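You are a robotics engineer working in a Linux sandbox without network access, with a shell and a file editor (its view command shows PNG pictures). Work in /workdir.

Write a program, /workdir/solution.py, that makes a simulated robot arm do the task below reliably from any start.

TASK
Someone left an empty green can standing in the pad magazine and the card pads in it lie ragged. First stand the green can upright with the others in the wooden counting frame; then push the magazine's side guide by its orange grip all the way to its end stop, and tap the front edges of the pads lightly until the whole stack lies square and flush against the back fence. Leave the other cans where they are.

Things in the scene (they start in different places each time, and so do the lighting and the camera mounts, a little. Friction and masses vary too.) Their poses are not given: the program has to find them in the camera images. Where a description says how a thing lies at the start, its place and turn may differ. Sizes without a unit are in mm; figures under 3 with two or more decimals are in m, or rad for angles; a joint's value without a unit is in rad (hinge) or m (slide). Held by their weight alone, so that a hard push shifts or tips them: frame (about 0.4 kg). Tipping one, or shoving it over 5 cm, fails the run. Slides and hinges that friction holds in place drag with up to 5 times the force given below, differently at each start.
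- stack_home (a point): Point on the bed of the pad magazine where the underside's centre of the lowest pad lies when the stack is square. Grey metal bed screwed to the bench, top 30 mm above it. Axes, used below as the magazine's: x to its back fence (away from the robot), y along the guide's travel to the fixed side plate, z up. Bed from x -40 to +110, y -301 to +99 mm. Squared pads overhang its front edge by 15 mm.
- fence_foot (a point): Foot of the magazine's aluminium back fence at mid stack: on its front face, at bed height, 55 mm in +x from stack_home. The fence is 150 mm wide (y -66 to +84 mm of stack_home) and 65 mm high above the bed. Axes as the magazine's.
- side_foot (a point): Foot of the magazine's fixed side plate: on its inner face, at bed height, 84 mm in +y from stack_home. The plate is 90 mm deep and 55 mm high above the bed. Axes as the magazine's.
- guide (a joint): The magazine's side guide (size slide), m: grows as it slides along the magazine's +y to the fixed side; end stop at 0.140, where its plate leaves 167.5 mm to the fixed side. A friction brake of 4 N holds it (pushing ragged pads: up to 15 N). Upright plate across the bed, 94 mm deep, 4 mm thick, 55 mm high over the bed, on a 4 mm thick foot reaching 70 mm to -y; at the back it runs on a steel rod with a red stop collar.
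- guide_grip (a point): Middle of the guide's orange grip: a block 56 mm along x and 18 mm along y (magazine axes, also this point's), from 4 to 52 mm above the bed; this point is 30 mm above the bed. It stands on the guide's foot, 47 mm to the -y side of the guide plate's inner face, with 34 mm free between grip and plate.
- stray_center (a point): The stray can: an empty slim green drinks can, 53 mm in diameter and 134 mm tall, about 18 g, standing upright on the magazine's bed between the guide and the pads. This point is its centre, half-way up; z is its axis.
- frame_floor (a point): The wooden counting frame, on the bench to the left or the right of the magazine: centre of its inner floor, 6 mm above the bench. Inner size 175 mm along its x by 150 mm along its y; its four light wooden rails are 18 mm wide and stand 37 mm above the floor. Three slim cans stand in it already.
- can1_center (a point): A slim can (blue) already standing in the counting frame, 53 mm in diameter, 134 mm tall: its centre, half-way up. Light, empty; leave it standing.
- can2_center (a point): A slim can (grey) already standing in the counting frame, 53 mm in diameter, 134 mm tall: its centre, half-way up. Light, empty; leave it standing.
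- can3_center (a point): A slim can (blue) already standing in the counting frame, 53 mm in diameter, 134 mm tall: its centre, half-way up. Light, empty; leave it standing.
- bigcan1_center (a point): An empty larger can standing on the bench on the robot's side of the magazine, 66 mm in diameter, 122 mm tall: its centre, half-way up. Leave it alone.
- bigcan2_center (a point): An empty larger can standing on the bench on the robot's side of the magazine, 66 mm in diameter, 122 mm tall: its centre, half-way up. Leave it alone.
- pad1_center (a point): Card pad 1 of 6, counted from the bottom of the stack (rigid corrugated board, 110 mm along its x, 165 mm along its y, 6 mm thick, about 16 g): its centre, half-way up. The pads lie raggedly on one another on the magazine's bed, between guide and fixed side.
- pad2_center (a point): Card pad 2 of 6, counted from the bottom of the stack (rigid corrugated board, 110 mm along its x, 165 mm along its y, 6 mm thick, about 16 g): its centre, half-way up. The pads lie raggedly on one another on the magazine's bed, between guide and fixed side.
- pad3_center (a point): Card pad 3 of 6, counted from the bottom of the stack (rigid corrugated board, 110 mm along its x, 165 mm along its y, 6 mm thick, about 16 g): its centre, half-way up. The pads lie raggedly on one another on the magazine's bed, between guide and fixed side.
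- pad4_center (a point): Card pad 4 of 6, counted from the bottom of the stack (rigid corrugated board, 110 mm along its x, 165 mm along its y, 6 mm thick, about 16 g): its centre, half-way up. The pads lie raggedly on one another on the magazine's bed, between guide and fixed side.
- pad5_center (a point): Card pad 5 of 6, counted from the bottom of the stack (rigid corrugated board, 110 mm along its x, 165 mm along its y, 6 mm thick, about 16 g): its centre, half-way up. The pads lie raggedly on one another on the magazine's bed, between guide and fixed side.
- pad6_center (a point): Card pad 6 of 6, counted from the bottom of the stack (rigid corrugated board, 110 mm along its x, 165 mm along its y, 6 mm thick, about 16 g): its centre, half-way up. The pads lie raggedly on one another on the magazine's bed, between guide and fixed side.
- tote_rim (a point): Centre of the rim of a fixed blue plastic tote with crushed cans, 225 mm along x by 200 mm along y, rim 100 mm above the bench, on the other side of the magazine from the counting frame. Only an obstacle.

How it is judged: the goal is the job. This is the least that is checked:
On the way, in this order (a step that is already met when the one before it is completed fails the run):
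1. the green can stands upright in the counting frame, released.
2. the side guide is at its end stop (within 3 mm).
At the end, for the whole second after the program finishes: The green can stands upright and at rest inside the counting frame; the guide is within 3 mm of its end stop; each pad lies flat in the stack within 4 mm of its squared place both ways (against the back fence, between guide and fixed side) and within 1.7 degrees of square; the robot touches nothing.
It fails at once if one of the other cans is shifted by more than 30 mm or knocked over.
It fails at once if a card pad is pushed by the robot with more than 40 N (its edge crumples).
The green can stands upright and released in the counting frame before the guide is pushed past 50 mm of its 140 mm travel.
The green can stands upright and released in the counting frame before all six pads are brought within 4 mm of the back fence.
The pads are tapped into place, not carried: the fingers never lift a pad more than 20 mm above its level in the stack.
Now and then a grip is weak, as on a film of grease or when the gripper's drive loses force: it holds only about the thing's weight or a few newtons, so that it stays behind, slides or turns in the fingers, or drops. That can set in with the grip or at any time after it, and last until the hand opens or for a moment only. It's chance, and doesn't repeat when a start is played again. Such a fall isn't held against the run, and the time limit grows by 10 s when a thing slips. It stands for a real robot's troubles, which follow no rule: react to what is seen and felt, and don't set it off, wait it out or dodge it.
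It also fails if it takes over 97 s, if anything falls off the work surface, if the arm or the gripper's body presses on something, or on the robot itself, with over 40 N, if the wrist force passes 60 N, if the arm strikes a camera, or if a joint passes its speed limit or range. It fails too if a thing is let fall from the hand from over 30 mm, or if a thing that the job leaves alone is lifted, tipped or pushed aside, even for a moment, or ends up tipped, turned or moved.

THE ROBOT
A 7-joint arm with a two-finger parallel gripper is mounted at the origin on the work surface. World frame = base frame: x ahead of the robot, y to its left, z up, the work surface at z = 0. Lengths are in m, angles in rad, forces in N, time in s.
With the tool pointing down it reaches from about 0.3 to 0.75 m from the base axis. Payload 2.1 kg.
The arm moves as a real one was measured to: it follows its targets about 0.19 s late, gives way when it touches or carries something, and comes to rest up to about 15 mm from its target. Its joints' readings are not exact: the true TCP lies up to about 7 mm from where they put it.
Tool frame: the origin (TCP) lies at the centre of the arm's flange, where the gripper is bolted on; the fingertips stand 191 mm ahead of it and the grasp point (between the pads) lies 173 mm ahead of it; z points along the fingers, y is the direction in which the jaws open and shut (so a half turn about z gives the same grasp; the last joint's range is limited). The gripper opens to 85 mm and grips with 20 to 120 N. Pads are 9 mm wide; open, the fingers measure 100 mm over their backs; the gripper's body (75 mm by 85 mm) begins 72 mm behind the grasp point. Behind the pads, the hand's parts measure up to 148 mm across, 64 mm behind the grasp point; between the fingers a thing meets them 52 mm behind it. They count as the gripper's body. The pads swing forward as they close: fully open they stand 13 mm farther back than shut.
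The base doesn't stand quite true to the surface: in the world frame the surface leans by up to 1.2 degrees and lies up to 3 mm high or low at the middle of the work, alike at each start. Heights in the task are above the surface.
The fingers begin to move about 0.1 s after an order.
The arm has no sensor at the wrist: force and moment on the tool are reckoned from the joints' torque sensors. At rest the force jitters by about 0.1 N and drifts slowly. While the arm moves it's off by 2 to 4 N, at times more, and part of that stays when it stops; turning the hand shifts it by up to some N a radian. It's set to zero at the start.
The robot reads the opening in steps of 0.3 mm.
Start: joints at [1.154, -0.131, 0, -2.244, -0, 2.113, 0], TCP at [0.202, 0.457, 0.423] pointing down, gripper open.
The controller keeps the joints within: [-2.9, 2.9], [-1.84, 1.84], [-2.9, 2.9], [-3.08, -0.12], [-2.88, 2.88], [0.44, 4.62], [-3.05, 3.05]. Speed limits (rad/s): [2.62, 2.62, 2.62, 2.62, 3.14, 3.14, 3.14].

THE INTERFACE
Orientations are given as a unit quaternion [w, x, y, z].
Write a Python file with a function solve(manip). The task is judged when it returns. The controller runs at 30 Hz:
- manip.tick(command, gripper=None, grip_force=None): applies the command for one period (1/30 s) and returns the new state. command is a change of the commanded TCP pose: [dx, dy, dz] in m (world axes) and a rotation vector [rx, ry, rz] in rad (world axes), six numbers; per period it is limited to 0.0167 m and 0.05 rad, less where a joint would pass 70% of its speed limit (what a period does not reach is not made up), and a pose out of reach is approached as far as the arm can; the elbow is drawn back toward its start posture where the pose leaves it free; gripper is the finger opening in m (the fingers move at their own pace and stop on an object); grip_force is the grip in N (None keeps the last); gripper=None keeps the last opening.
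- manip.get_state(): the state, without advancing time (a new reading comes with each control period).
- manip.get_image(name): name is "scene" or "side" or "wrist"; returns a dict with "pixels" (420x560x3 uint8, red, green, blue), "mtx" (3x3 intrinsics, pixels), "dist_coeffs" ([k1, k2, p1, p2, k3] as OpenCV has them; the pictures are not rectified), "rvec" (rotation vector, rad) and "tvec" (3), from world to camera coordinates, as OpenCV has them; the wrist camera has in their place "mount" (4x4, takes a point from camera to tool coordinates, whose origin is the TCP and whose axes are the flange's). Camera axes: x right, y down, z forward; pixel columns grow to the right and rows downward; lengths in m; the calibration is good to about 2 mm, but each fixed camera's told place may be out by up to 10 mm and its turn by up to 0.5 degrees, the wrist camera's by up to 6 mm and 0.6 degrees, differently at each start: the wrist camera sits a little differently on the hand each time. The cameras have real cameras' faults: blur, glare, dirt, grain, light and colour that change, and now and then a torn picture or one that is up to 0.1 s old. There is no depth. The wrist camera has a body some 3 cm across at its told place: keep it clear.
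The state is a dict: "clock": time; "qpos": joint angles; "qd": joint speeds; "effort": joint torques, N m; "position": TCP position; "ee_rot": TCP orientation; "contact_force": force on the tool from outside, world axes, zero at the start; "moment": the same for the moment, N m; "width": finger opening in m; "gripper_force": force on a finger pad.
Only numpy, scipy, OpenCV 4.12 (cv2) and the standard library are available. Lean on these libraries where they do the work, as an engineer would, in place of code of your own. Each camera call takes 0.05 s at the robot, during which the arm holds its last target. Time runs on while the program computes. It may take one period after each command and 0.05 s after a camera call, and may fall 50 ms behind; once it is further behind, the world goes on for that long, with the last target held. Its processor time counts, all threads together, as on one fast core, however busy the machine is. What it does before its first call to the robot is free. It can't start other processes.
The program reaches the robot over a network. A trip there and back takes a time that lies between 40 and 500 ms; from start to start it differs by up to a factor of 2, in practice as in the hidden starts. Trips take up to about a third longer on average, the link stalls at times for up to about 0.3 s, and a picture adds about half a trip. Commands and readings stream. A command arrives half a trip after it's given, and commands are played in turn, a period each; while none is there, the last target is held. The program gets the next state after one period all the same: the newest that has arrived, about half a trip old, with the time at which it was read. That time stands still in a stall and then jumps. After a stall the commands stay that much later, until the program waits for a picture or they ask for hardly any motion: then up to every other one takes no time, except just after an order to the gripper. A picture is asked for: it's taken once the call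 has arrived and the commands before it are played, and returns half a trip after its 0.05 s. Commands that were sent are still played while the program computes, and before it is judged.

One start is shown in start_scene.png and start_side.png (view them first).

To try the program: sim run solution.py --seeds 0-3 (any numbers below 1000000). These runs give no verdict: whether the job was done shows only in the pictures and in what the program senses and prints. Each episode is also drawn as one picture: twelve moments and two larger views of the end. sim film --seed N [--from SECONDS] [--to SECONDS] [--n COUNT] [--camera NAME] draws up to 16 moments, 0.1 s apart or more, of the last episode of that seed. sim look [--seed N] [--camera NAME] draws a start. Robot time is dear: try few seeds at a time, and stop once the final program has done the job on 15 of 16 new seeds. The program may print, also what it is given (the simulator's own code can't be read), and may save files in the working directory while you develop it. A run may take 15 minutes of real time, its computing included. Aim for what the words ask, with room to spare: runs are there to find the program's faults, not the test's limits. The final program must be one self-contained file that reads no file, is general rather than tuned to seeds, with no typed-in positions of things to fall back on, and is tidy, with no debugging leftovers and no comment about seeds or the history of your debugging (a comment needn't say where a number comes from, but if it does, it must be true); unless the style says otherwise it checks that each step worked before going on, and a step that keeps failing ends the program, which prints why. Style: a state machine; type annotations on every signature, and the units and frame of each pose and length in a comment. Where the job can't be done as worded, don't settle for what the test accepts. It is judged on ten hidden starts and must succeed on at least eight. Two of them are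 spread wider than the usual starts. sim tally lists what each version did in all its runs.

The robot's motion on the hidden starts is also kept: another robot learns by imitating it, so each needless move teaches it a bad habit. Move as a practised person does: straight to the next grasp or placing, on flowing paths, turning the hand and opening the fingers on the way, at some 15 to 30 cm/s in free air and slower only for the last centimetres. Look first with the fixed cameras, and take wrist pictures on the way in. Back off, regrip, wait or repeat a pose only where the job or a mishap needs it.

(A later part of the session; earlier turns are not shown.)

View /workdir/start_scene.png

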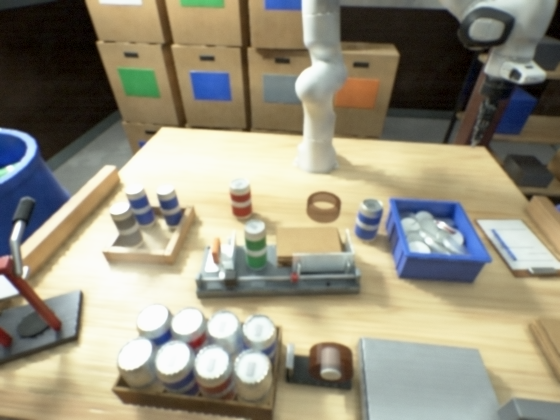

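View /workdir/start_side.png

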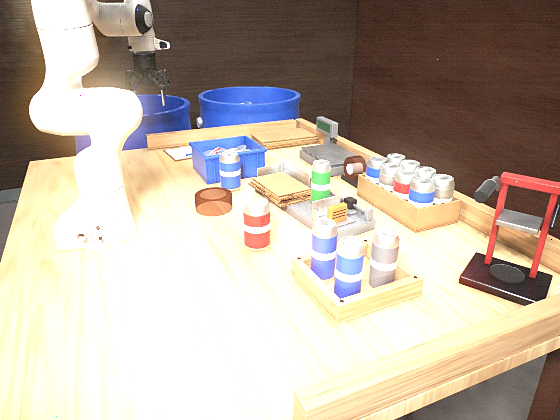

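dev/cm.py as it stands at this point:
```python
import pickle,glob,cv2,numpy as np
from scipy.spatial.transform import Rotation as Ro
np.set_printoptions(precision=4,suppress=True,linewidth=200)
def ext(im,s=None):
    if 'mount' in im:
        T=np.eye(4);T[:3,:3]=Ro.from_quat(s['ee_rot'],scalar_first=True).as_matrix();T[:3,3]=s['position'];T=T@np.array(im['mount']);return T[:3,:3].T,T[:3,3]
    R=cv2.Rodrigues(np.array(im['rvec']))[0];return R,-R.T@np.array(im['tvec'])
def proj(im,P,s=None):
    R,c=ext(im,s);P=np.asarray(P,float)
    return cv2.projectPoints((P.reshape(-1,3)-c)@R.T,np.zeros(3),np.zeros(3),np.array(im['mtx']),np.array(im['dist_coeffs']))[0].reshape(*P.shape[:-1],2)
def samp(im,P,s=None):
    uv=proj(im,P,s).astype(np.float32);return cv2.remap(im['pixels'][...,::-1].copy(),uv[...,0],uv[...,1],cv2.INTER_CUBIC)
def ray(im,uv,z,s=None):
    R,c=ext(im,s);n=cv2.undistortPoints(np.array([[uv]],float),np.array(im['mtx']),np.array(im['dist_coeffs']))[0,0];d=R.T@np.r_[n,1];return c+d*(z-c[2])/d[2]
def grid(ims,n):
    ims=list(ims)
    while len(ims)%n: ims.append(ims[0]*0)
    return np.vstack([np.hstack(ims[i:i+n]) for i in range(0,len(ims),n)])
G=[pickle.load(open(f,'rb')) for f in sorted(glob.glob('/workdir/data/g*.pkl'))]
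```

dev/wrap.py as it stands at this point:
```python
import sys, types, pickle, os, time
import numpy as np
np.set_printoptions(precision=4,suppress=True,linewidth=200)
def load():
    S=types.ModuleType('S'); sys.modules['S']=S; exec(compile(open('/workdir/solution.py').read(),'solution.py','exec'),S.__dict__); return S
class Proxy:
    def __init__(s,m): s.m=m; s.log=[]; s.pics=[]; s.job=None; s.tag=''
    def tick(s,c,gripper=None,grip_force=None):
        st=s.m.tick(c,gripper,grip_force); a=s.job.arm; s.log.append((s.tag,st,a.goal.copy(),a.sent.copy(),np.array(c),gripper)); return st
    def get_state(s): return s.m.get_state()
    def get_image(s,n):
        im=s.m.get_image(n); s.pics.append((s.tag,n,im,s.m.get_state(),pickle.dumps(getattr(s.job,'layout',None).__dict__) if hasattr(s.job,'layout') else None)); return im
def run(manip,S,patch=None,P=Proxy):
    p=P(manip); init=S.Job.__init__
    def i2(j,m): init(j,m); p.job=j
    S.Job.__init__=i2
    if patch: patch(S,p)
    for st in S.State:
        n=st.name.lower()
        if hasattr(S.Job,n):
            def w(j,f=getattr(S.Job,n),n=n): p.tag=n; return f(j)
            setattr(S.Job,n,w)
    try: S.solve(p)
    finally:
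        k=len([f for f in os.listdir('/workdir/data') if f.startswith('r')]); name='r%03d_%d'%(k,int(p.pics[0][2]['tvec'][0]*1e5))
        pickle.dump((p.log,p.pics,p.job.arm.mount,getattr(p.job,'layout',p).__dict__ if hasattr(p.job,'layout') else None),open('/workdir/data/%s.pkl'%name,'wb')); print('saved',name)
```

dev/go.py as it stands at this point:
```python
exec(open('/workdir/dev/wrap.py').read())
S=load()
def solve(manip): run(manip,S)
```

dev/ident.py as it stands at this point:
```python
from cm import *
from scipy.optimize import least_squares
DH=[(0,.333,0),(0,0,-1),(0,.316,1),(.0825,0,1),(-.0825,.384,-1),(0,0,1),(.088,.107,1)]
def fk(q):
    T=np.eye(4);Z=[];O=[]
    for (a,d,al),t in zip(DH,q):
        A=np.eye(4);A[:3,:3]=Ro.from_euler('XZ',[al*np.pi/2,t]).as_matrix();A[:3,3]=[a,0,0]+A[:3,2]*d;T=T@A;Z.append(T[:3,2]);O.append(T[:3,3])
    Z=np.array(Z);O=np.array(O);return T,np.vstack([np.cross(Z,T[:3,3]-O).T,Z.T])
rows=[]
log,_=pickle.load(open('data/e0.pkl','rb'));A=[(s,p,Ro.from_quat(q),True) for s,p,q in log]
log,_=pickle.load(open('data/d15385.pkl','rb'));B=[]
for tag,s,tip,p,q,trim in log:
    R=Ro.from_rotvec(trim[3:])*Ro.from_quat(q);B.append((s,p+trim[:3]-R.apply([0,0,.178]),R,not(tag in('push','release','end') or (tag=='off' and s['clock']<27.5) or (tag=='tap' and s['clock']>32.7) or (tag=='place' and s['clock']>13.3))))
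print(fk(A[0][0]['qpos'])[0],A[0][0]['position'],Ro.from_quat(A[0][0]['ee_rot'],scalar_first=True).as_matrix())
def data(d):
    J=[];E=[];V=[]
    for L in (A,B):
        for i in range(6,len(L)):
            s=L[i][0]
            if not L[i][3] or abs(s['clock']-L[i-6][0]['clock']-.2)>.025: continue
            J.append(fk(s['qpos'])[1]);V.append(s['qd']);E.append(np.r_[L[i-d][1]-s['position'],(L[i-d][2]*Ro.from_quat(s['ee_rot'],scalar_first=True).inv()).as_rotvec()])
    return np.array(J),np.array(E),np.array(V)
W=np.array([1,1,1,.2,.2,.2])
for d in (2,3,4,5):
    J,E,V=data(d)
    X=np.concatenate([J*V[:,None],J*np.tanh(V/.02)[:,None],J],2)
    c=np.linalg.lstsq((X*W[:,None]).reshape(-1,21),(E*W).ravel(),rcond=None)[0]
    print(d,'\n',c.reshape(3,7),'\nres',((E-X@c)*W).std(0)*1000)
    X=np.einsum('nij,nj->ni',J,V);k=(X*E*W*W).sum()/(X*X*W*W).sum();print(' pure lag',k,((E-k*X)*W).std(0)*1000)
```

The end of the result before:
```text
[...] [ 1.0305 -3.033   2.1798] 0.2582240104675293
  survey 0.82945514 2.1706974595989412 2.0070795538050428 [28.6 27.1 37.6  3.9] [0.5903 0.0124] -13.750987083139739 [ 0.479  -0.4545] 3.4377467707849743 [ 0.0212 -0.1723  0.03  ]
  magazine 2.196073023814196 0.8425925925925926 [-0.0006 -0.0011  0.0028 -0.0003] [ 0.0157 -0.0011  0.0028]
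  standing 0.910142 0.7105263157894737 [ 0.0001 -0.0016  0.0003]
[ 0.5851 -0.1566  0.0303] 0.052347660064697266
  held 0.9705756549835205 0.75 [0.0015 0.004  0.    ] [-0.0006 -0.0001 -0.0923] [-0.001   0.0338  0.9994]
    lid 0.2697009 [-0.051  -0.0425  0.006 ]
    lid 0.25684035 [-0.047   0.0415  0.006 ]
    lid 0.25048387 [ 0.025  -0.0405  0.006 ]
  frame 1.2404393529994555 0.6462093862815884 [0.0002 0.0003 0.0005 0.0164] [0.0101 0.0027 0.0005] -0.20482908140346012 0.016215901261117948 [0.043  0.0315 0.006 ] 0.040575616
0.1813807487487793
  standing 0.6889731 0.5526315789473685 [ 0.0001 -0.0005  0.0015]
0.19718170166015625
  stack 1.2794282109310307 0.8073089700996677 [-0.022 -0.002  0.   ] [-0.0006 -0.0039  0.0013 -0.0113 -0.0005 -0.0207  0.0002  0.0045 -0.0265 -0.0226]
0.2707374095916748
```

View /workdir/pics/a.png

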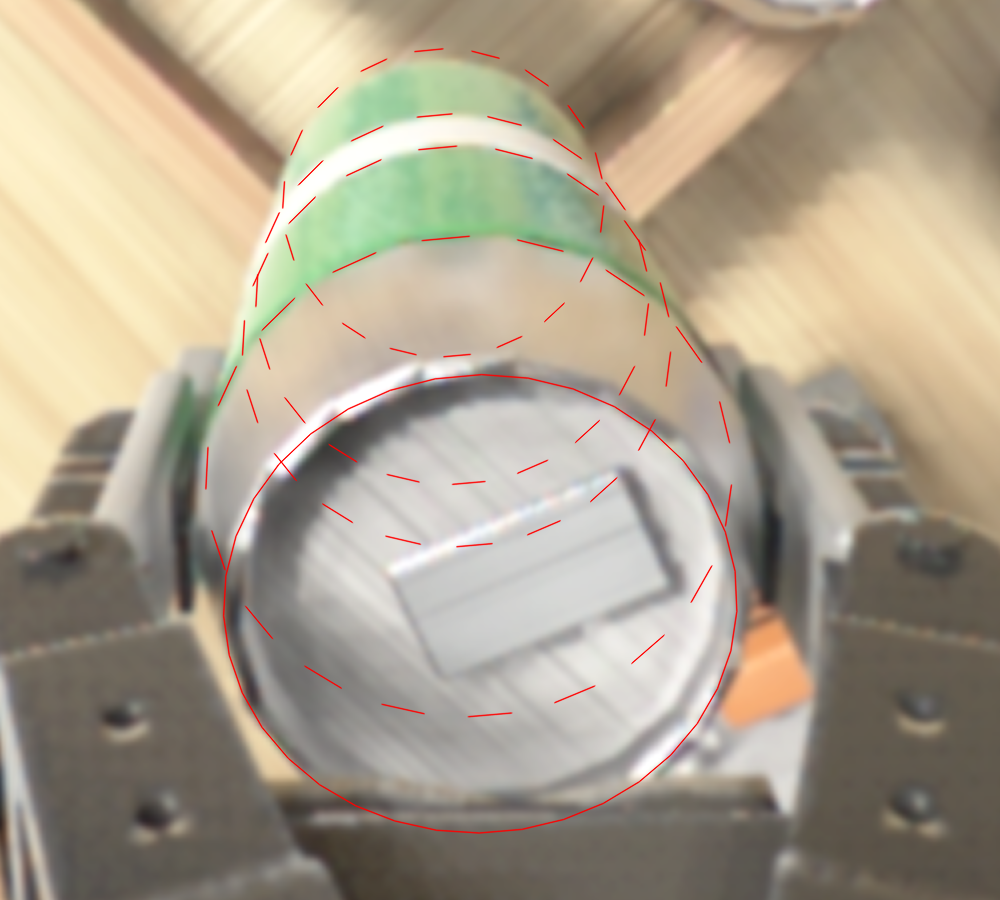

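```bash
cd /workdir; cat > dev/probe.py <<'E'
exec(open('/workdir/dev/wrap.py').read())
S=load()
def patch(S,p):
    old=S.Job.run
    def run2(j):
        old(j); a=j.arm; p.tag='probe'; X=j.layout.magazine[:3,0]
        a.move(S.Leg(j.at_magazine(-.09,0,.11),.2),S.Leg(j.at_magazine(-.09,0,.012),.15)); a.wait(lambda:False,.5); f0=a.force[2]
        a.press(-S.UP,lambda:.02,lambda:a.force[2]-f0>5,.04); print('bench at',j.hand_in_magazine())
        a.move(S.Leg(j.at_magazine(-.09,0,.008),.1),soft=S.UP)
        for z in (.004,.007,.010,.013,.018,.044,.048,.052,.056):
            a.move(S.Leg(j.at_magazine(-.08,0,z),.1)); a.wait(lambda:False,.7); f0=a.force@X
            a.press(X,lambda:.025,lambda:f0-a.force@X>5,.06); h=j.hand_in_magazine(); print('z',z,h*1000,np.degrees(a.pose[3:]@j.layout.magazine[:3,:3]))
            a.move(S.Leg(j.at_magazine(-.082,0,z),.1),soft=X)
    S.Job.run=run2
def solve(manip): run(manip,S,patch)
E
sim run dev/probe.py --seeds 1; sim run dev/go.py --seeds 2-4
```

```text
seed 1: ran (64.32 s, 0.61 s of it while the program computed)
  peaks (forces smoothed over 0.04 s; joint_speed as a share of its limit): {'wrist_N': 38.51, 'joint_speed': 0.35}
  printed:
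      0.0 s  SURVEY
      survey 0.38651478 1.4757258767297974 1.758001145742444 [15.8 29.3 16.6  0. ] [0.5249 0.1001] 13.7509870831398 [ 0.4693 -0.4407] -1.7188733853924392 [ 0.0058 -0.1663  0.03  ]
      0.0 s  GRASP_CAN
      magazine 2.0894453247537825 0.6170212765957447 [-0.0004 -0.0043  0.0044 -0.0062] [-0.0023  0.0177  0.0044]
      standing 0.62790465 0.7368421052631579 [ 0.001   0.0007 -0.0088]
      6.7 s  CARRY_CAN
      held 0.8614581441879272 0.5970149253731343 [0.0015 0.01   0.02  ] [-0.0029  0.0009 -0.0966] [0.011  0.0101 0.9999]
        lid 0.31291035 [-0.049   0.0455  0.006 ]
        lid 0.29101735 [ 0.035  -0.0445  0.006 ]
        lid 0.16291893 [-0.033  -0.0345  0.006 ]
      frame 1.2176216257538983 0.6454183266932271 [ 0.0015  0.0003 -0.003  -0.0148] [-0.0067 -0.0075 -0.003 ] -0.8501217483686125 0.01699999999999993 [0.025  0.0315 0.006 ] 0.05089706
     10.3 s  PLACE_CAN
      landed True [-0.002   0.0016 -0.0054]
      standing 0.7037568 0.6447368421052632 [ 0.0005 -0.0013  0.0031]
      stands at [0.0224 0.0331 0.0091]
     14.3 s  PUSH_GUIDE
      pushed (np.float64(0.015232461123173169), np.float64(26.25134130667935)) (np.float64(0.0145206019302547), np.float64(36.23428092216043))
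     21.8 s  INSPECT_STACK
      stack 1.1752163057722684 0.8945147679324894 [-0.0123 -0.0171  0.    ] [-0.0018 -0.0177 -0.0028 -0.0107 -0.0034 -0.0085  0.0005 -0.018  -0.0095 -0.0274]
     22.4 s  TAP_PADS
      tapped 0.004192433970062109 [-0.0667  0.0011  0.0099] [0.0715 0.7336]
     27.4 s  INSPECT_STACK
      stack 1.0542672258548123 0.9055793991416309 [-0.001   0.0011  0.    ] [ 0.0006  0.0005 -0.0001 -0.0003 -0.0001 -0.0004  0.0002  0.0064 -0.0145 -0.0273]
    bench at [-0.0921 -0.0003 -0.0016]
    z 0.004 [-70.1973  -0.2596   5.176 ] [-0.0349 -0.055  11.9171]
    z 0.007 [-66.6397  -0.4484   7.7248] [-0.0953 -0.3444 11.6715]
    z 0.01 [-66.8777  -0.0865   8.0719] [-0.0264  0.0004 11.6014]
    z 0.013 [-67.4842   0.0338   8.5245] [ 0.2417  1.1038 11.7052]
    z 0.018 [-66.5608   0.142   15.21  ] [-0.0466 -0.093  11.5746]
    z 0.044 [-66.4174  -1.0296  38.3843] [-0.1669 -0.5273 11.5775]
    z 0.048 [-66.4023  -0.4737  45.2799] [ 0.1634  0.6333 11.7147]
    z 0.052 [-65.7891   0.4242  46.9404] [-0.0955 -0.4252 11.7826]
    z 0.056 [-64.6827  -1.3379  51.1458] [-0.1427 -0.3535 12.0391]
    Done: the can stands in the frame, the guide is shut and the stack is square.
    saved r000_17291
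seed 1 drawn, picture: /workdir/pics/film_11_1.png
1 run
seed 2: ran (29.54 s, 0.71 s of it while the program computed)
  peaks (forces smoothed over 0.04 s; joint_speed as a share of its limit): {'wrist_N': 34.22, 'joint_speed': 0.47}
  printed:
      0.0 s  SURVEY
      survey 0.6204313 1.7353631967931473 2.0661715713115743 [51.7 34.7 27.9  0.4] [ 0.589  -0.0211] -12.032113697747265 [ 0.4859 -0.4921] -8.594366926962323 [ 0.0194 -0.1584  0.03  ]
      0.0 s  GRASP_CAN
      magazine 2.5342245574445155 0.8913043478260869 [ 0.0022 -0.0009  0.0032 -0.0167] [ 0.0129 -0.0078  0.0032]
      standing 0.8541864 0.6578947368421053 [ 0.0005 -0.0003 -0.0071]
      7.1 s  CARRY_CAN
      held 0.8239801416397095 0.6774193548387096 [0.003 0.008 0.   ] [ 0.001   0.0005 -0.0942] [-0.0003  0.0033  1.    ]
        lid 0.26868048 [-0.051   0.0435  0.006 ]
        lid 0.2632945 [ 0.035  -0.0445  0.006 ]
        lid 0.19338556 [-0.047  -0.0425  0.006 ]
      frame 1.1596020127785827 0.6059479553903345 [ 0.0003 -0.001   0.0007 -0.0197] [ 0.0068 -0.012   0.0007] 0.016317276399643216 0.01699999999999993 [0.025  0.0315 0.006 ] 0.023613282
     10.1 s  PLACE_CAN
      landed True [ 0.0015  0.0031 -0.0043]
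      standing 0.6018639 0.6710526315789473 [-0.0008  0.0001 -0.0021]
      standing 0.60899293 0.6578947368421053 [-0.0005  0.     -0.0036]
      stands at [0.0211 0.034  0.0024]
     14.3 s  PUSH_GUIDE
      pushed (np.float64(0.000182280466293816), np.float64(18.2077031344123)) (np.float64(-0.0003885560354127682), np.float64(24.965244146882647))
     21.3 s  INSPECT_STACK
      stack 0.967612673464379 0.9409282700421941 [-0.025  -0.0009  0.    ] [-0.0031 -0.0019 -0.0009  0.0157 -0.0006 -0.0204  0.0015 -0.0295  0.0044 -0.0192]
     22.1 s  TAP_PADS
      tapped 0.004364202230812311 [-0.0669 -0.0011  0.0092] [-0.3085  0.5921]
     27.2 s  INSPECT_STACK
      stack 0.8372268105424361 0.8292682926829268 [-0.001 -0.005  0.   ] [-0.0062 -0.0009  0.0056  0.0226 -0.0025  0.0016  0.0003 -0.0054  0.0406  0.0333]
    Done: the can stands in the frame, the guide is shut and the stack is square.
    saved r003_14561
seed 3: ran (28.68 s, 0.65 s of it while the program computed)
  peaks (forces smoothed over 0.04 s; joint_speed as a share of its limit): {'wrist_N': 42.49, 'joint_speed': 0.48}
  printed:
      0.0 s  SURVEY
      survey 0.87190974 1.8776876057917953 2.0939886268162886 [40.6 37.1 23.9  0.2] [0.581 0.098] 3.180554681463517e-14 [ 0.5256 -0.3855] -6.8754935415698535 [ 0.009 -0.168  0.03 ]
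      0.0 s  GRASP_CAN
      magazine 2.177183708866907 0.59375 [-0.0028  0.0022  0.0042  0.0069] [-0.001   0.0102  0.0042]
      standing 0.77903104 0.75 [ 0.0002  0.0003 -0.0069]
      6.5 s  CARRY_CAN
      held 0.9741310367584228 0.6721311475409836 [0.0015 0.008  0.    ] [-0.0013 -0.     -0.0945] [0.0031 0.0061 1.    ]
        lid 0.29382077 [-0.055   0.0395  0.006 ]
        lid 0.29357454 [ 0.049  -0.0465  0.006 ]
        lid 0.17956716 [-0.047  -0.0365  0.006 ]
      frame 1.1002682179092746 0.6590038314176245 [-0.0018 -0.0005 -0.0021 -0.004 ] [ 0.0039 -0.0029 -0.0021] -0.22771921276989113 0.020434686204510385 [0.023  0.0275 0.006 ] 0.039741397
      9.5 s  PLACE_CAN
      landed True [ 0.0021  0.0028 -0.0042]
      standing 0.82537484 0.8289473684210527 [-0.0014 -0.001   0.0011]
      stands at [0.0224 0.0294 0.0071]
     13.6 s  PUSH_GUIDE
      pushed (np.float64(0.015252863191162286), np.float64(21.78121097097769)) (np.float64(0.014297317912602081), np.float64(36.33849054863408))
     20.8 s  INSPECT_STACK
      stack 1.0345309584799602 0.852017937219731 [-0.0275 -0.0166  0.    ] [-0.0007 -0.0185 -0.0012 -0.0118 -0.0016 -0.0263  0.0011 -0.0248  0.0008 -0.0088]
     21.7 s  TAP_PADS
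      tapped 0.006837194454885218 [-0.0693  0.0005  0.0099] [-0.0831 -0.1866]
     26.6 s  INSPECT_STACK
      stack 0.9945425417350247 0.8553191489361702 [-0.003  0.001  0.   ] [-0.0083 -0.0013  0.0059  0.0393 -0.0074  0.0015 -0.0001 -0.0346  0.0309  0.0231]
    Done: the can stands in the frame, the guide is shut and the stack is square.
    saved r002_18216
seed 4: ran (16.18 s, 0.46 s of it while the program computed)
  peaks (forces smoothed over 0.04 s; joint_speed as a share of its limit): {'wrist_N': 6.19, 'joint_speed': 0.44}
  printed:
      0.0 s  SURVEY
      survey 0.804315 2.2069282114629067 2.0929719161830254 [39.9 37.  38.8  2.7] [0.6093 0.1066] -13.750987083139739 [ 0.493  -0.3979] -5.1566201561773815 [ 0.0002 -0.1663  0.03  ]
      0.0 s  GRASP_CAN
      magazine 2.643773804468061 0.9081632653061225 [ 0.0006  0.0021  0.0057 -0.0111] [ 0.0143 -0.0031  0.0057]
      standing 0.96229887 0.7236842105263158 [ 0.0026 -0.     -0.0072]
      7.0 s  CARRY_CAN
      held 0.9558152093887329 0.7580645161290323 [0.0045 0.012  0.    ] [ 0.0024  0.     -0.1029] [0.0114 0.0097 0.9999]
        lid 0.2876435 [-0.049   0.0395  0.006 ]
        lid 0.27745253 [ 0.023  -0.0425  0.006 ]
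        lid 0.26099047 [-0.059  -0.0425  0.006 ]
      frame 1.2513234869089203 0.6594202898550725 [-0.0008 -0.0012  0.0005 -0.0228] [0.0176 0.0032 0.0005] -1.3067777121271271 0.01699999999999993 [0.037  0.0315 0.006 ] 0.062415577
     10.3 s  PLACE_CAN
      landed True [-0.0005 -0.0012 -0.0044]
      standing 0.6035739 0.7105263157894737 [ 0.0005 -0.0003 -0.0047]
      standing 0.55763406 0.6842105263157895 [ 0.0012 -0.0006 -0.0048]
      standing 0.5789238 0.7105263157894737 [ 0.0014 -0.0004 -0.0047]
     14.8 s  RECOVER_CAN
    Stopped: the can is lost.
    saved r001_16467
seed 2 drawn, picture: /workdir/pics/film_14_2.png
seed 3 drawn, picture: /workdir/pics/film_14_3.png
seed 4 drawn, picture: /workdir/pics/film_14_4.png
3 run
```

```bash
cd /workdir; cat > dev/tr.py <<'E'
from cm import *; from wrap import *; S=load()
np.set_printoptions(precision=1,suppress=True,linewidth=200)
log,pics,mount,L=pickle.load(open(glob.glob('data/%s*'%sys.argv[1])[0],'rb'));M=L['magazine'];R=M[:3,:3]
for i,(tag,s,goal,sent,c,g) in enumerate(log):
    if tag in sys.argv[3:] and i%int(sys.argv[2])==0:
        r=Ro.from_quat(s['ee_rot'],scalar_first=True);tip=s['position']+r.apply([0,0,.178])
        print(tag[:5],'%.2f'%s['clock'],S.within(M,tip)*1000,'err',(tip-goal[:3])@R*1000,'trim',(sent-goal)[:3]@R*1000,'rot',np.degrees(((r*S.DOWN.inv()).as_rotvec()-goal[3:])@R),'F',s['contact_force']@R,'%.1f %.0f'%(1000*s['width'],s['gripper_force']))
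E
python3 dev/tr.py r002 4 push_guide tap_pads
cat > dev/pv.py <<'E'
from cm import *
out=[]
for n in sys.argv[1:] if (sys:=__import__('sys')) else 0:
    log,pics,mount,L=pickle.load(open(glob.glob('data/%s*'%n)[0],'rb'))
    seen=[];P=[]
    for i,p in enumerate(pics[3:]):
        if p[1]=='wrist' and (p[0]=='inspect_stack' or p[0] not in seen): P.append(p[2]['pixels'][...,::-1]);seen.append(p[0])
    P=[cv2.resize(p,None,fx=.7,fy=.7,interpolation=cv2.INTER_AREA) for p in P[:5]]
    out.append(grid(P,5))
cv2.imwrite('pics/a.png',np.vstack(out))
E
python3 dev/pv.py r000 r001 r002 r003
```

View /workdir/pics/a.png

```text
push_ 13.68 [ -42.6 -452.3  180.6] err [-2.3 -1.6 10.6] trim [-8.6 -0.2  6. ] rot [-0.2 -0.3  0.2] F [ 0.9 -0.1 -1.7] 85.1 0
push_ 13.79 [ -42.8 -452.3  179.9] err [-4.  -6.9  9.8] trim [-4.8  0.5 -0.4] rot [-0.2 -0.2  1.3] F [ 0.  -0.6 -1. ] 85.1 0
push_ 13.93 [ -42.6 -451.3  178.2] err [-10.  -28.7   7.4] trim [-3.5  0.8 -3.3] rot [-0.  -0.1  6.1] F [-0.2 -0.2 -0.6] 85.1 0
push_ 14.07 [ -40.4 -445.3  173.4] err [-17.5 -57.5   1.4] trim [-3.3  0.4 -3.3] rot [ 0.5  0.  12.1] F [-0.9 -0.8 -1.4] 85.1 0
push_ 14.22 [ -33.1 -425.9  167.7] err [-20.1 -74.1  -5.4] trim [-3.6  0.2 -0.3] rot [ 1.1  0.4 15.1] F [ 0.  -2.8 -1.2] 70.3 0
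push_ 14.34 [ -20.1 -395.7  164.3] err [-16.8 -79.4  -9.6] trim [-5.1  2.1  4. ] rot [ 1.3  0.7 16.7] F [ 0.4 -2.  -1.9] 51.7 0
push_ 14.47 [  -6.5 -358.9  165.8] err [-10.4 -68.8  -3.5] trim [-8.8  0.9  6.7] rot [ 1.1  0.8 15.8] F [ 0.1 -0.8 -1.3] 32.8 0
push_ 14.60 [   4.2 -319.   171.4] err [ -2.1 -37.1  17.2] trim [-11.3  -0.3   6. ] rot [ 0.7  0.8 10.3] F [ 0.8 -0.8 -1.8] 12.8 0
push_ 14.75 [   8.7 -285.8  174. ] err [ 2.4 -4.2 39.6] trim [-12.7  -3.   -0.2] rot [0.2 0.5 4. ] F [ 0.1 -0.1 -0.8] 0.0 0
push_ 14.88 [   6.7 -276.6  164.3] err [ 0.4  5.  49.9] trim [-12.4  -6.9  -4.6] rot [0.  0.2 1. ] F [0.5 0.  0.3] 0.0 0
push_ 14.93 [   4.1 -276.8  155.8] err [-2.3  4.8 61.4] trim [-9.6 -9.1 -6.2] rot [-0.   0.1  0.2] F [-0.2 -1.1 -0.7] 0.0 0
push_ 14.93 [   4.1 -276.8  155.8] err [-2.3  4.8 78. ] trim [ -7.9 -10.7  -8.3] rot [-0.   0.1  0.2] F [-0.2 -1.1 -0.7] 0.0 0
push_ 15.27 [  -6.4 -285.8  103.1] err [-12.7  -4.2  32.2] trim [-2.7 -5.5 -4.7] rot [ 0.1  0.8 -1.1] F [-0.  -1.3 -2.2] 0.0 0
push_ 15.41 [  -5.5 -286.3   96.7] err [-11.8  -5.2  26.4] trim [ 1.3 -3.1 -6.5] rot [ 0.1  0.7 -1. ] F [ 0.3 -2.4 -0.9] 0.0 0
push_ 15.53 [  -3.6 -287.1   86.4] err [-10.1 -13.   16. ] trim [  4.4  -4.  -11.8] rot [-0.   0.6 -0.9] F [-0.  -2.6 -1.1] 0.0 0
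push_ 15.68 [  -2.2 -286.8   71.3] err [ -9.1 -25.7   1. ] trim [  7.   -4.4 -11.8] rot [-0.   0.6 -0.6] F [ 1.4 -1.9 -1.4] 0.0 0
push_ 15.82 [   1.1 -283.3   64.1] err [ -6.1 -35.5  -6.2] trim [ 8.6 -4.5 -6.8] rot [ 0.   0.2 -0.1] F [ 0.7 -2.9  0. ] 0.0 0
push_ 15.94 [   4.3 -279.4   61.6] err [ -3.3 -45.   -8.7] trim [ 7.8 -4.5 -1.6] rot [ 0.  -0.1  0.2] F [-0.2 -2.7 -0.2] 0.0 0
push_ 16.08 [   7.3 -273.3   60.1] err [ -0.6 -52.2 -10.2] trim [ 5.9 -4.4  1.5] rot [-0.1 -0.2  1.1] F [-4.  -9.4 -1.7] -0.0 4
push_ 16.21 [   7.5 -273.    60.2] err [ -0.8 -65.2 -10.1] trim [ 4.4 -4.4  3.9] rot [-0.3 -0.1  1.4] F [ -5.  -12.1  -1.5] -0.0 5
push_ 16.34 [   7.8 -272.5   60.5] err [ -0.9 -78.   -9.8] trim [ 3.7 -4.4  6. ] rot [-0.8  0.1  1.3] F [ -7.2 -15.1  -2.7] -0.0 6
push_ 16.47 [   7.7 -267.    60.6] err [ -1.4 -85.8  -9.7] trim [ 3.3 -4.4  8.1] rot [-1.   0.3  0.9] F [ -7.  -15.3  -4. ] -0.0 6
push_ 16.61 [   7.8 -253.4   60.8] err [ -1.7 -85.6  -9.5] trim [ 3.2 -4.3 10.1] rot [-1.   0.5  0.3] F [ -5.5 -13.4  -1.5] -0.0 6
push_ 16.74 [  11.6 -239.6   65.9] err [  1.8 -85.1  -4.5] trim [ 2.1 -4.3 11.6] rot [-1.1  0.2 -0.2] F [ -3.9 -11.8   1. ] -0.0 5
push_ 16.88 [  14.7 -226.3   71.2] err [  4.6 -85.1   0.9] trim [-1.7 -4.2  8.8] rot [-1.2 -0.2 -0.4] F [ -0.3 -13.8  -6.5] -0.0 6
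push_ 17.02 [  15.  -213.1   71.2] err [  4.4 -85.3   0.9] trim [-4.4 -4.1  6.7] rot [-1.  -0.1 -0.3] F [ -0.1 -14.1  -4.5] -0.0 6
push_ 17.15 [  15.1 -200.9   71.2] err [  4.2 -86.4   0.8] trim [-6.3 -4.1  6. ] rot [-0.8 -0.  -0.1] F [  0.5 -13.9  -5.4] -0.0 6
push_ 17.27 [  15.2 -189.8   71.1] err [  3.9 -88.6   0.7] trim [-7.8 -4.   5.7] rot [-0.7 -0.1  0.2] F [  1.3 -14.7  -4.5] -0.0 6
push_ 17.41 [  15.3 -176.    71. ] err [  3.7 -88.1   0.7] trim [-9.3 -4.   5.6] rot [-0.5 -0.3  0.5] F [  0.4 -13.4  -3.6] -0.0 6
push_ 17.53 [  15.4 -163.6   71. ] err [  3.4 -89.1   0.6] trim [-10.7  -4.    5.5] rot [-0.4 -0.5  0.6] F [  1.9 -15.   -5.2] -0.0 7
push_ 17.68 [  15.5 -149.7   70.9] err [  3.2 -85.5   0.6] trim [-12.1  -3.9   5.3] rot [-0.3 -0.6  0.5] F [  2.5 -14.6  -3.4] -0.0 6
push_ 17.82 [  15.5 -143.1   71. ] err [  3.1 -85.6   0.7] trim [-13.6  -3.9   5.1] rot [-0.5 -0.8  0.1] F [  3.9 -24.   -5.1] -0.0 11
push_ 17.93 [  15.5 -142.8   71. ] err [  2.8 -91.9   0.6] trim [-15.2  -3.8   4.9] rot [-0.5 -0.9 -0.5] F [  3.8 -27.5  -4.7] -0.0 13
push_ 18.07 [  15.4 -142.5   71. ] err [  2.6 -98.3   0.7] trim [-16.9  -3.8   4.7] rot [-0.7 -0.9 -1.1] F [  3.  -32.3  -4.7] -0.0 15
push_ 18.21 [  15.4 -142.3   71. ] err [   2.4 -104.8    0.7] trim [-18.7  -3.7   4.4] rot [-1.1 -0.9 -1.4] F [  3.7 -35.8  -3.9] -0.0 16
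push_ 18.33 [  15.5 -142.1   71. ] err [   2.2 -111.3    0.7] trim [-20.4  -3.7   4.2] rot [-1.3 -0.9 -1.3] F [  3.8 -38.1  -3.3] -0.0 17
push_ 18.48 [  15.5 -141.9   71. ] err [   2.2 -111.9    0.7] trim [-22.3  -3.6   4. ] rot [-1.4 -0.8 -1.1] F [  3.7 -41.2  -3.8] -0.0 19
push_ 18.62 [  15.5 -141.7   71. ] err [   2.1 -101.8    0.6] trim [-24.2  -3.6   3.7] rot [-1.5 -0.8 -1. ] F [  3.7 -43.8  -3.5] -0.0 20
push_ 18.74 [  15.5 -141.5   71. ] err [  1.8 -79.    0.5] trim [-25.3  -3.6   3.6] rot [-1.5 -0.8 -1. ] F [  3.5 -45.7  -3.4] -0.0 21
push_ 18.88 [  15.5 -141.6   71. ] err [  1.4 -52.5   0.3] trim [-25.6  -3.6   3.6] rot [-1.5 -0.8 -0.7] F [  4.6 -43.5  -3.7] -0.0 20
push_ 19.01 [  15.4 -142.1   71. ] err [  1.  -26.2   0.2] trim [-25.5  -3.6   3.6] rot [-1.4 -0.8 -0.1] F [  6.2 -38.8  -5.3] -0.0 18
push_ 19.15 [  15.2 -142.9   70.9] err [ 0.4 -2.  -0. ] trim [-25.   -3.6   3.7] rot [-0.5 -0.9  0.4] F [ 10.2 -27.8  -8.6] -0.0 13
push_ 19.26 [  14.8 -143.6   70.8] err [-0.2 11.8 -0.2] trim [-24.4  -3.6   3.8] rot [ 0.6 -1.1  0.7] F [  7.7 -18.7  -2.6] -0.0 8
push_ 19.41 [   9.1 -144.8   70.7] err [-5.9 13.3 -0.3] trim [-23.2  -3.6   3.9] rot [ 2.2 -0.1  1.1] F [ 3.3 -7.5 -0.7] -0.0 3
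push_ 19.54 [  -0.9 -146.8   69.5] err [-15.9  11.2  -2.4] trim [-17.   -3.2   4.4] rot [3.7 1.6 1.3] F [ 0.1 -1.7 -1.2] -0.0 0
push_ 19.68 [  -5.7 -155.3   69.5] err [-20.7   2.  -12.2] trim [-12.9  -2.9   5.7] rot [4.1 2.3 1.2] F [ 0.7 -1.4 -0.6] 0.0 0
push_ 19.82 [  -5.5 -162.2   71.3] err [-20.6  -6.7 -32.7] trim [-10.3   0.1   6.3] rot [4.1 2.2 0.7] F [ 0.3 -1.4 -1.7] 0.0 0
push_ 19.94 [  -3.3 -162.    72.9] err [-18.1 -14.6 -51.1] trim [-8.4  3.2  7.7] rot [3.9 2.1 0.7] F [-0.  -0.7 -0.5] 0.0 0
push_ 20.07 [   0.3 -159.8   75.8] err [-13.6 -33.1 -55.2] trim [-6.8  4.  12. ] rot [3.3 1.7 0.4] F [-0.5 -1.8 -2.8] 0.0 0
push_ 20.22 [   7.  -155.8   89.2] err [ -5.6 -55.5 -43.1] trim [-5.3  4.8 14.1] rot [2.4 0.6 0.2] F [-1.1 -1.7 -3.1] 0.0 0
push_ 20.34 [  14.3 -149.7  109.6] err [  3.  -76.  -23.6] trim [-7.1  7.3 15.5] rot [ 1.6 -0.9  0.2] F [-1.3 -1.9 -1.2] 0.0 0
push_ 20.46 [  17.7 -138.   128.9] err [  7.6 -90.8  -5.3] trim [-11.6   9.   15.1] rot [ 1.1 -1.7  0.1] F [ 0.3 -3.  -2.4] 7.2 0
push_ 20.61 [  20.1 -111.2  144. ] err [ 11.1 -86.    9. ] trim [-15.8  10.4   7.6] rot [ 0.6 -2.1  0.2] F [ 0.5 -3.2  0.8] 29.7 0
push_ 20.73 [ 18.6 -81.8 146.9] err [  9.9 -65.5  11.6] trim [-18.3  12.3   3.5] rot [ 0.5 -1.5  0.3] F [-1.  -2.3 -0.3] 48.4 0
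tap_p 21.88 [ -3.9   0.4 135.1] err [-10.6  15.6   0.5] trim [-9.2  2.1  5.3] rot [0.7 1.7 0.1] F [ 0.7 -2.  -0.5] 85.1 0
tap_p 21.99 [ -3.6  -1.3 135.2] err [ 2.2 11.6  4.6] trim [-5.  -3.   5.4] rot [0.7 1.6 0. ] F [ 0.3 -1.  -2.3] 85.1 0
tap_p 22.13 [  0.5  -8.5 135.9] err [29.3 -0.  12.9] trim [-8.  -5.   3.4] rot [ 0.4  0.8 -0.3] F [ 0.1 -2.8 -0.8] 85.1 0
tap_p 22.27 [ -1.8 -12.8 132.5] err [51.9 -9.1 17.7] trim [-9.4 -3.1  3.1] rot [ 0.2 -0.  -0.3] F [ 2.2 -1.6 -0.3] 85.1 0
tap_p 22.40 [-19.7 -12.  122.2] err [ 58.5 -12.9  15.8] trim [-10.6  -0.3   5.1] rot [ 0.1 -0.1  0.1] F [-0.1 -1.2 -2.1] 85.1 0
tap_p 22.53 [-46.3  -7.3 111.5] err [ 49.7 -11.5  16.6] trim [-9.7  1.3  8.6] rot [-0.1  0.5  0.7] F [ 0.5 -2.4 -1.7] 85.1 0
tap_p 22.67 [-72.8  -0.1 104.3] err [28.5 -5.3 26.8] trim [-10.9   1.5   9.5] rot [-0.2  0.9  0.9] F [-0.2 -1.5 -0.6] 85.1 0
tap_p 22.81 [-93.8   6.   97.7] err [ 7.7  0.8 40.2] trim [-10.5  -0.1   6. ] rot [-0.3  0.6  0.7] F [-1.4  0.3 -0.7] 85.1 0
tap_p 22.93 [-103.9    7.4   87.1] err [-2.4  2.1 49.6] trim [-5.2 -2.4  4.2] rot [-0.2 -0.2  0.3] F [ 1.5 -1.8 -1. ] 85.1 0
tap_p 23.07 [-109.7    6.3   70.5] err [-8.2  1.1 51.3] trim [-2.3 -2.7  2.8] rot [-0.  -0.9  0. ] F [ 0.3 -0.8 -1.7] 85.1 0
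tap_p 23.20 [-110.4    4.5   51.1] err [-8.9 -0.8 41.5] trim [ 0.  -1.8  0.8] rot [ 0.1 -0.8 -0.3] F [ 1.  -0.7 -0.4] 85.1 0
tap_p 23.32 [-110.9    3.2   31.9] err [-9.4 -2.1 23.8] trim [2.7 0.1 1.2] rot [ 0.2 -0.2 -0.5] F [ 0.1 -3.  -1.6] 85.1 0
tap_p 23.45 [-109.9    3.3   17. ] err [-13.1  -1.8   8.9] trim [-1.5  1.7  2.6] rot [ 0.2  0.5 -0.5] F [ 0.3 -1.4 -2.1] 85.1 0
tap_p 23.60 [-106.     4.9    9.4] err [-15.8   0.    1.2] trim [-2.5  2.   3.1] rot [ 0.2  0.9 -0.2] F [ 0.3 -2.  -2.3] 85.1 0
tap_p 23.73 [-102.1    6.8    9.9] err [-18.5   2.2   1.7] trim [-2.8  0.8  3.2] rot [0.1 0.5 0.2] F [-0.5 -0.5 -0.8] 85.1 0
tap_p 23.88 [-96.6   7.5  12.4] err [-19.7   3.2   4.2] trim [-2.9 -0.9  1.9] rot [ 0.  -0.2  0.5] F [-0.9 -1.6 -0.7] 85.1 0
tap_p 24.00 [-91.6   6.3  14.2] err [-21.4   2.3   6. ] trim [-3.  -2.  -1.4] rot [ 0.  -0.6  0.3] F [-0.4 -1.5 -0.8] 85.1 0
tap_p 24.13 [-84.8   4.2  14.4] err [-21.2   0.4   6.2] trim [-2.9 -1.5 -4.7] rot [-0. -1. -0.] F [-0.  -0.8 -1.9] 85.1 0
tap_p 24.27 [-77.2   2.9  12. ] err [-20.3  -0.6   3.9] trim [-2.9 -0.2 -6.3] rot [-0.  -1.1 -0.3] F [-0.8 -1.2 -0.9] 85.1 0
tap_p 24.41 [-69.5   3.2   7.8] err [-18.1  -0.1  -0.4] trim [-2.9  0.7 -5.4] rot [-0.  -1.  -0.3] F [-0.6 -1.6 -1. ] 85.1 0
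tap_p 24.53 [-63.6   3.9   4.8] err [-16.2   0.8  -3.4] trim [-2.9  0.4 -2.2] rot [-0.1 -0.5 -0.3] F [-0.5 -2.7 -1.4] 85.1 0
tap_p 24.67 [-61.3   4.    3.6] err [-15.7   0.9  -4.5] trim [-2.9 -0.2  0.9] rot [-0.2  0.5 -0.3] F [-5.5 -1.6  1.1] 85.1 3
tap_p 24.79 [-61.5   3.5   4.1] err [-11.    0.2  -3.8] trim [-2.9 -0.2  3. ] rot [-0.3  1.2 -0.1] F [-5.9 -2.9 -2.6] 85.1 3
tap_p 24.93 [-61.4   2.9   4.2] err [ 3.7 -1.2 -2.8] trim [-2.9  0.4  4. ] rot [-0.3  1.3  0.1] F [-5.7 -2.1 -2.5] 85.1 3
tap_p 25.07 [-61.6   2.9   4. ] err [17.2 -1.9 -2.3] trim [-2.8  1.   4.4] rot [-0.3  1.3  0.1] F [-2.9 -1.7 -1.6] 85.1 1
tap_p 25.19 [-62.1   3.3   3.6] err [20.6 -1.8 -2.4] trim [-2.8  1.4  5.1] rot [-0.2  0.4  0.2] F [ 0.3 -1.  -1.3] 85.1 0
tap_p 25.34 [-70.8   4.4   2.8] err [12.1 -0.7 -3.5] trim [-3.7  1.3  6.6] rot [-0.1 -0.5  0.4] F [-0.2 -2.  -1.1] 85.1 0
tap_p 25.46 [-78.3   4.9   3.2] err [ 4.4 -0.1 -9.7] trim [-4.1  1.   8.1] rot [-0.1 -0.5  0.6] F [-0.2 -1.4 -1.7] 85.1 0
tap_p 25.61 [-80.1   5.1   6.4] err [  2.1   0.1 -26.5] trim [-3.5  0.8  7.8] rot [-0.1 -0.6  0.6] F [-0.2 -2.1 -2.6] 85.1 0
tap_p 25.73 [-78.3   5.2  11.8] err [  3.3   0.2 -47.5] trim [-5.1  0.7  6.7] rot [-0.1 -0.9  0.6] F [-0.3 -1.5 -1.4] 85.1 0
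tap_p 25.88 [-78.9   4.6  25.9] err [ -0.9   0.5 -58.1] trim [-6.6  0.8  7.3] rot [-0.2 -0.6  0.4] F [-0.3 -1.5 -1.2] 85.1 0
tap_p 26.00 [-78.8   4.   47.8] err [-14.9   4.1 -53.8] trim [-7.   1.3  8.2] rot [-0.3 -0.2  0.2] F [-0.7 -1.2 -3.2] 85.1 0
tap_p 26.13 [-76.    3.3  76.4] err [-34.1  10.  -37.5] trim [-7.1  1.7  7.4] rot [-0.4 -0.2  0. ] F [ 0.  -0.7 -1.9] 85.1 0
tap_p 26.27 [-67.1   0.8 102.4] err [-47.2  14.2 -22.9] trim [-3.9  0.7  5.5] rot [-0.4 -0.7 -0.4] F [-0.7 -1.4 -0.6] 85.1 0
tap_p 26.41 [-50.5  -4.5 121.8] err [-44.9  13.1 -10.7] trim [-0.9 -0.2  0.7] rot [-0.5 -1.2 -0.8] F [-0.2 -1.7 -0.3] 85.1 0
tap_p 26.53 [-32.6 -11.5 134.3] err [-30.2   7.1   0.2] trim [ 2.1 -0.4 -2.2] rot [-0.4 -1.3 -0.8] F [ 0.7 -1.8 -1.1] 85.1 0
```

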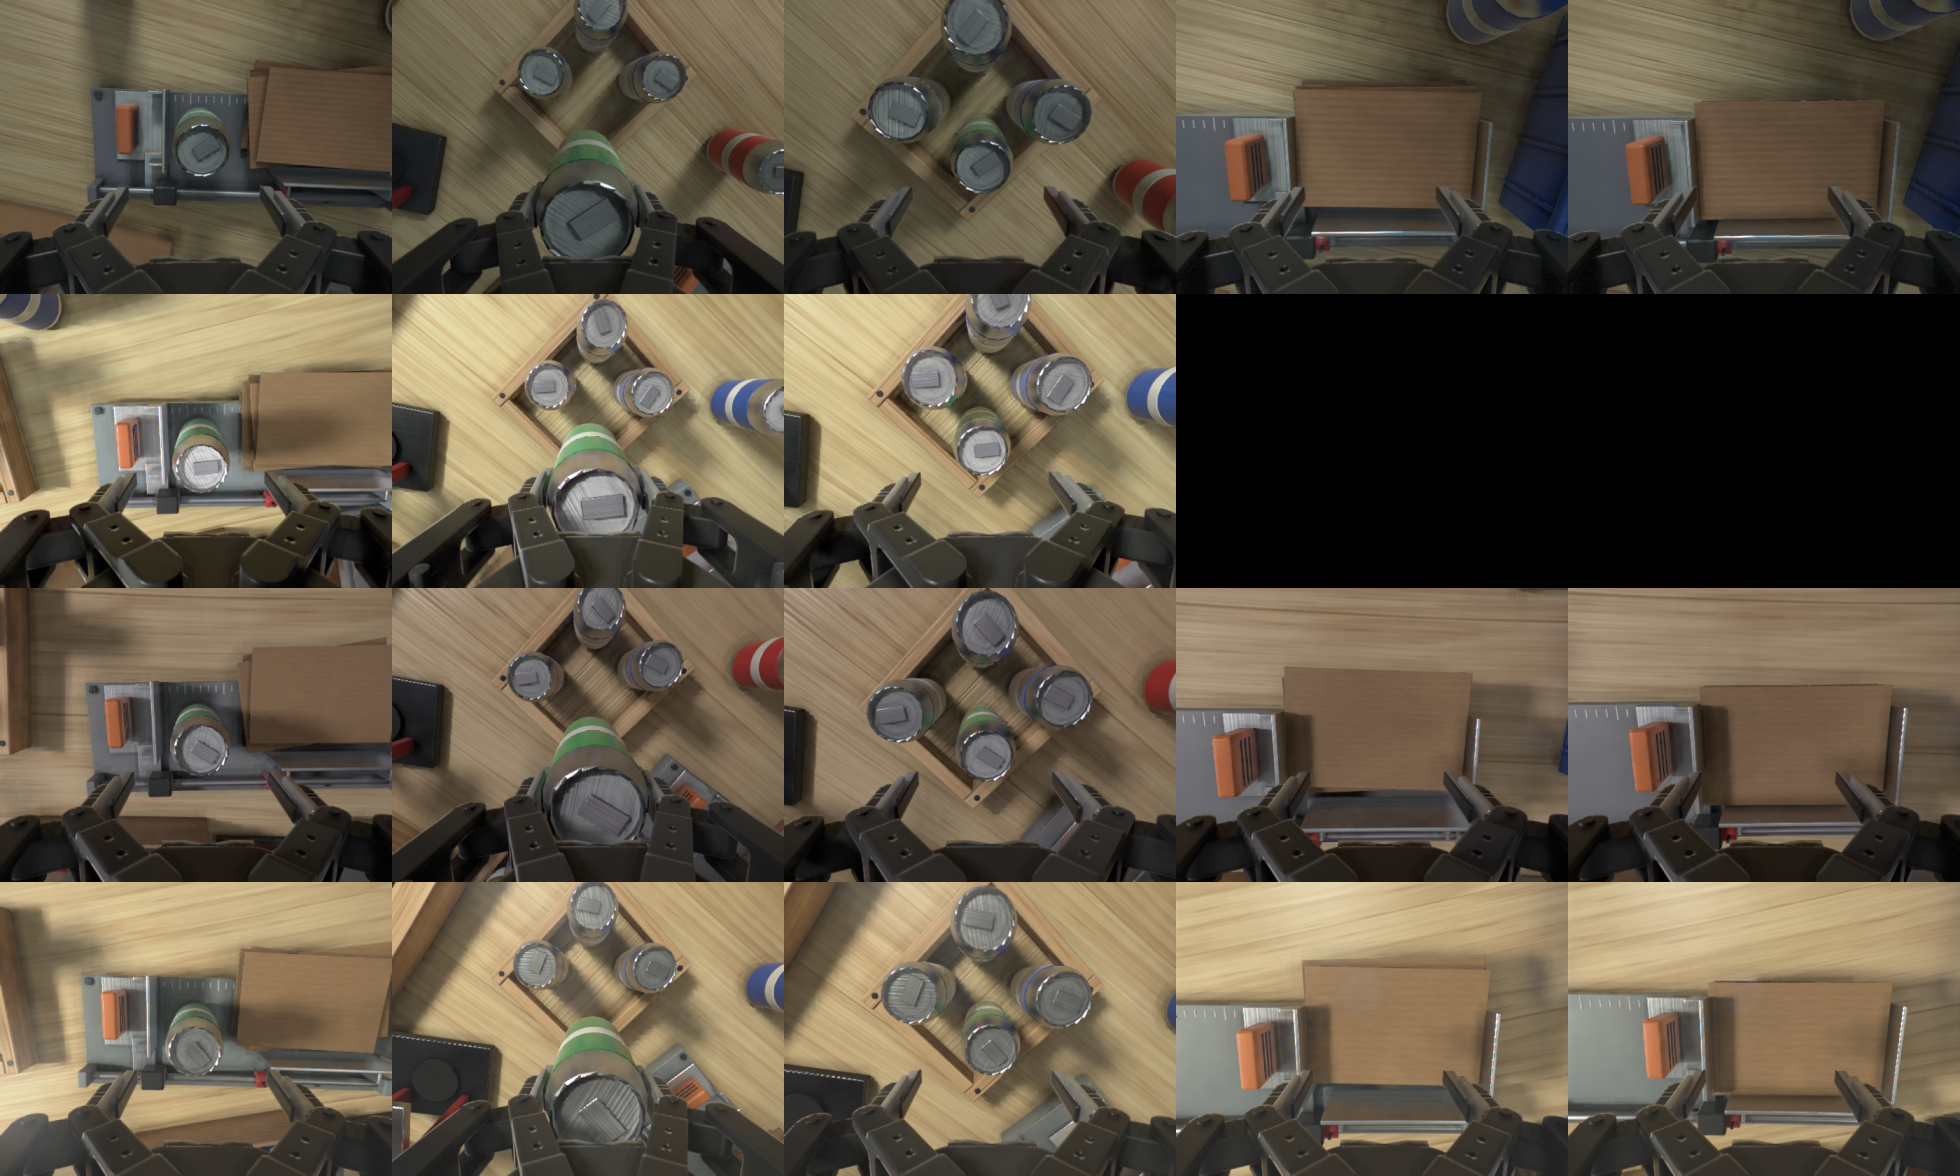

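```bash
cd /workdir; cat > dev/ident2.py <<'E'
from cm import *
exec(open('dev/ident.py').read().split('rows=[]')[0])
DOWN=Ro.from_euler('x',np.pi)
def series(f):
    log=pickle.load(open(f,'rb'))[0];out=[]
    for tag,s,goal,sent,c,g in log:
        out.append((tag,s,sent))
    return out
D=[]
for f in sorted(glob.glob('data/r0*')):
    L=series(f);F=np.array([l[1]['contact_force'] for l in L])
    for i in range(12,len(L)-3):
        tag,s,_=L[i]
        if abs(L[i+2][1]['clock']-L[i-10][1]['clock']-.4)>.025 or s['gripper_force']>.5 and s['width']<.04 or (s['width']>.07 and s['gripper_force']>.3): continue
        if tag=='probe' and np.abs(F[i]-np.median(F,0)).max()>4: continue
        T,J=fk(s['qpos']);r=Ro.from_matrix(T[:3,:3]);tip=T[:3,3]+T[:3,2]*.178
        Jt=J.copy();Jt[:3]+=np.cross(J[3:].T,T[:3,2]*.178).T
        e=[np.r_[L[i-d][2][:3]-tip,(Ro.from_rotvec(L[i-d][2][3:])*DOWN*r.inv()).as_rotvec()] for d in range(8)]
        D.append((J,Jt,np.array(e),s['qd'],(L[i+2][1]['qd']-L[i-2][1]['qd'])/(4/30),int(f[6:9])))
J,Jt,E,V,A,K=[np.array(x) for x in zip(*D)];print(len(D))
W=np.array([1,1,1,.2,.2,.2]);slow=np.linalg.norm(np.einsum('nij,nj->ni',Jt[:,:3],V),axis=1)<.12;mov=slow&(np.abs(V).max(1)>.03)
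Kx=np.diag([400,400,400,15,15,15.]);Kq=np.diag([40,30,50,25,35,25,10.])
for name,C in (('joint',Jt),('hybrid',Jt@np.linalg.inv(J.transpose(0,2,1)@Kx@J+Kq))):
  for d in (3,4,5):
    e=E[:,d]
    X=np.concatenate([C*V[:,None],C*np.tanh(V/.02)[:,None],C,C*A[:,None]],2)
    c=np.linalg.lstsq((X*W[:,None]).reshape(-1,28),(e*W).ravel(),rcond=None)[0];r=(e-X@c)*W*1000
    print(name,d,'all',r.std(0),'slow',r[mov].std(0))
    if d==4: print(c.reshape(4,7))
e=E[:,4];X=np.einsum('nij,nj->ni',Jt,V);print('lag',((e-.17*X)*W)[mov].std(0)*1000,((e-.17*X)*W)[mov].mean(0)*1000)
E
python3 dev/ident2.py
```

```text
2621
joint 3 all [5.8166 5.4924 6.1458 2.1571 2.5358 2.2483] slow [5.5397 3.5365 6.3477 1.9703 2.7646 1.7799]
joint 4 all [5.4029 5.0635 5.6355 2.0375 2.3438 2.0992] slow [5.146  3.1139 5.6862 1.8863 2.5457 1.7003]
[[ 0.1498  0.1974  0.1644  0.1998  0.1074  0.2259  0.1772]
 [ 0.0045  0.0043  0.0016  0.0049  0.0166  0.0079  0.0145]
 [ 0.     -0.0085  0.     -0.0061 -0.002  -0.0054  0.0036]
 [ 0.0158  0.0208  0.0161  0.0181  0.004   0.017   0.0109]]
joint 5 all [5.1014 4.8231 5.3122 1.9376 2.1829 2.0107] slow [4.8634 2.8561 5.2067 1.8218 2.3609 1.6474]
hybrid 3 all [6.0805 6.1866 9.9857 3.9113 3.6848 4.3903] slow [4.6679 3.8582 8.002  2.3037 3.34   2.0278]
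hybrid 4 all [5.3432 5.7323 8.594  3.3527 3.2846 3.8487] slow [4.1526 3.4567 6.7651 2.0405 3.0287 1.8693]
[[36.2659 12.0821 28.9161  9.3596  7.271   0.6321  3.8183]
 [ 2.1765  1.6805  1.4599  1.8807  0.0492  1.1856  0.0637]
 [ 1.7524 -0.7171 -1.5649 -0.4121  0.0699 -0.1866  0.1603]
 [ 6.2093  2.1626  4.671   1.0327  0.3743  0.2163  0.1967]]
hybrid 5 all [4.6859 5.4091 7.2795 2.7984 2.8946 3.3473] slow [3.7295 3.173  5.6776 1.8018 2.7431 1.7486]
lag [6.3617 4.4697 8.4042 2.3495 3.2889 1.9619] [-1.3378  0.4703  2.5378 -0.3931  0.2076 -0.5529]
```

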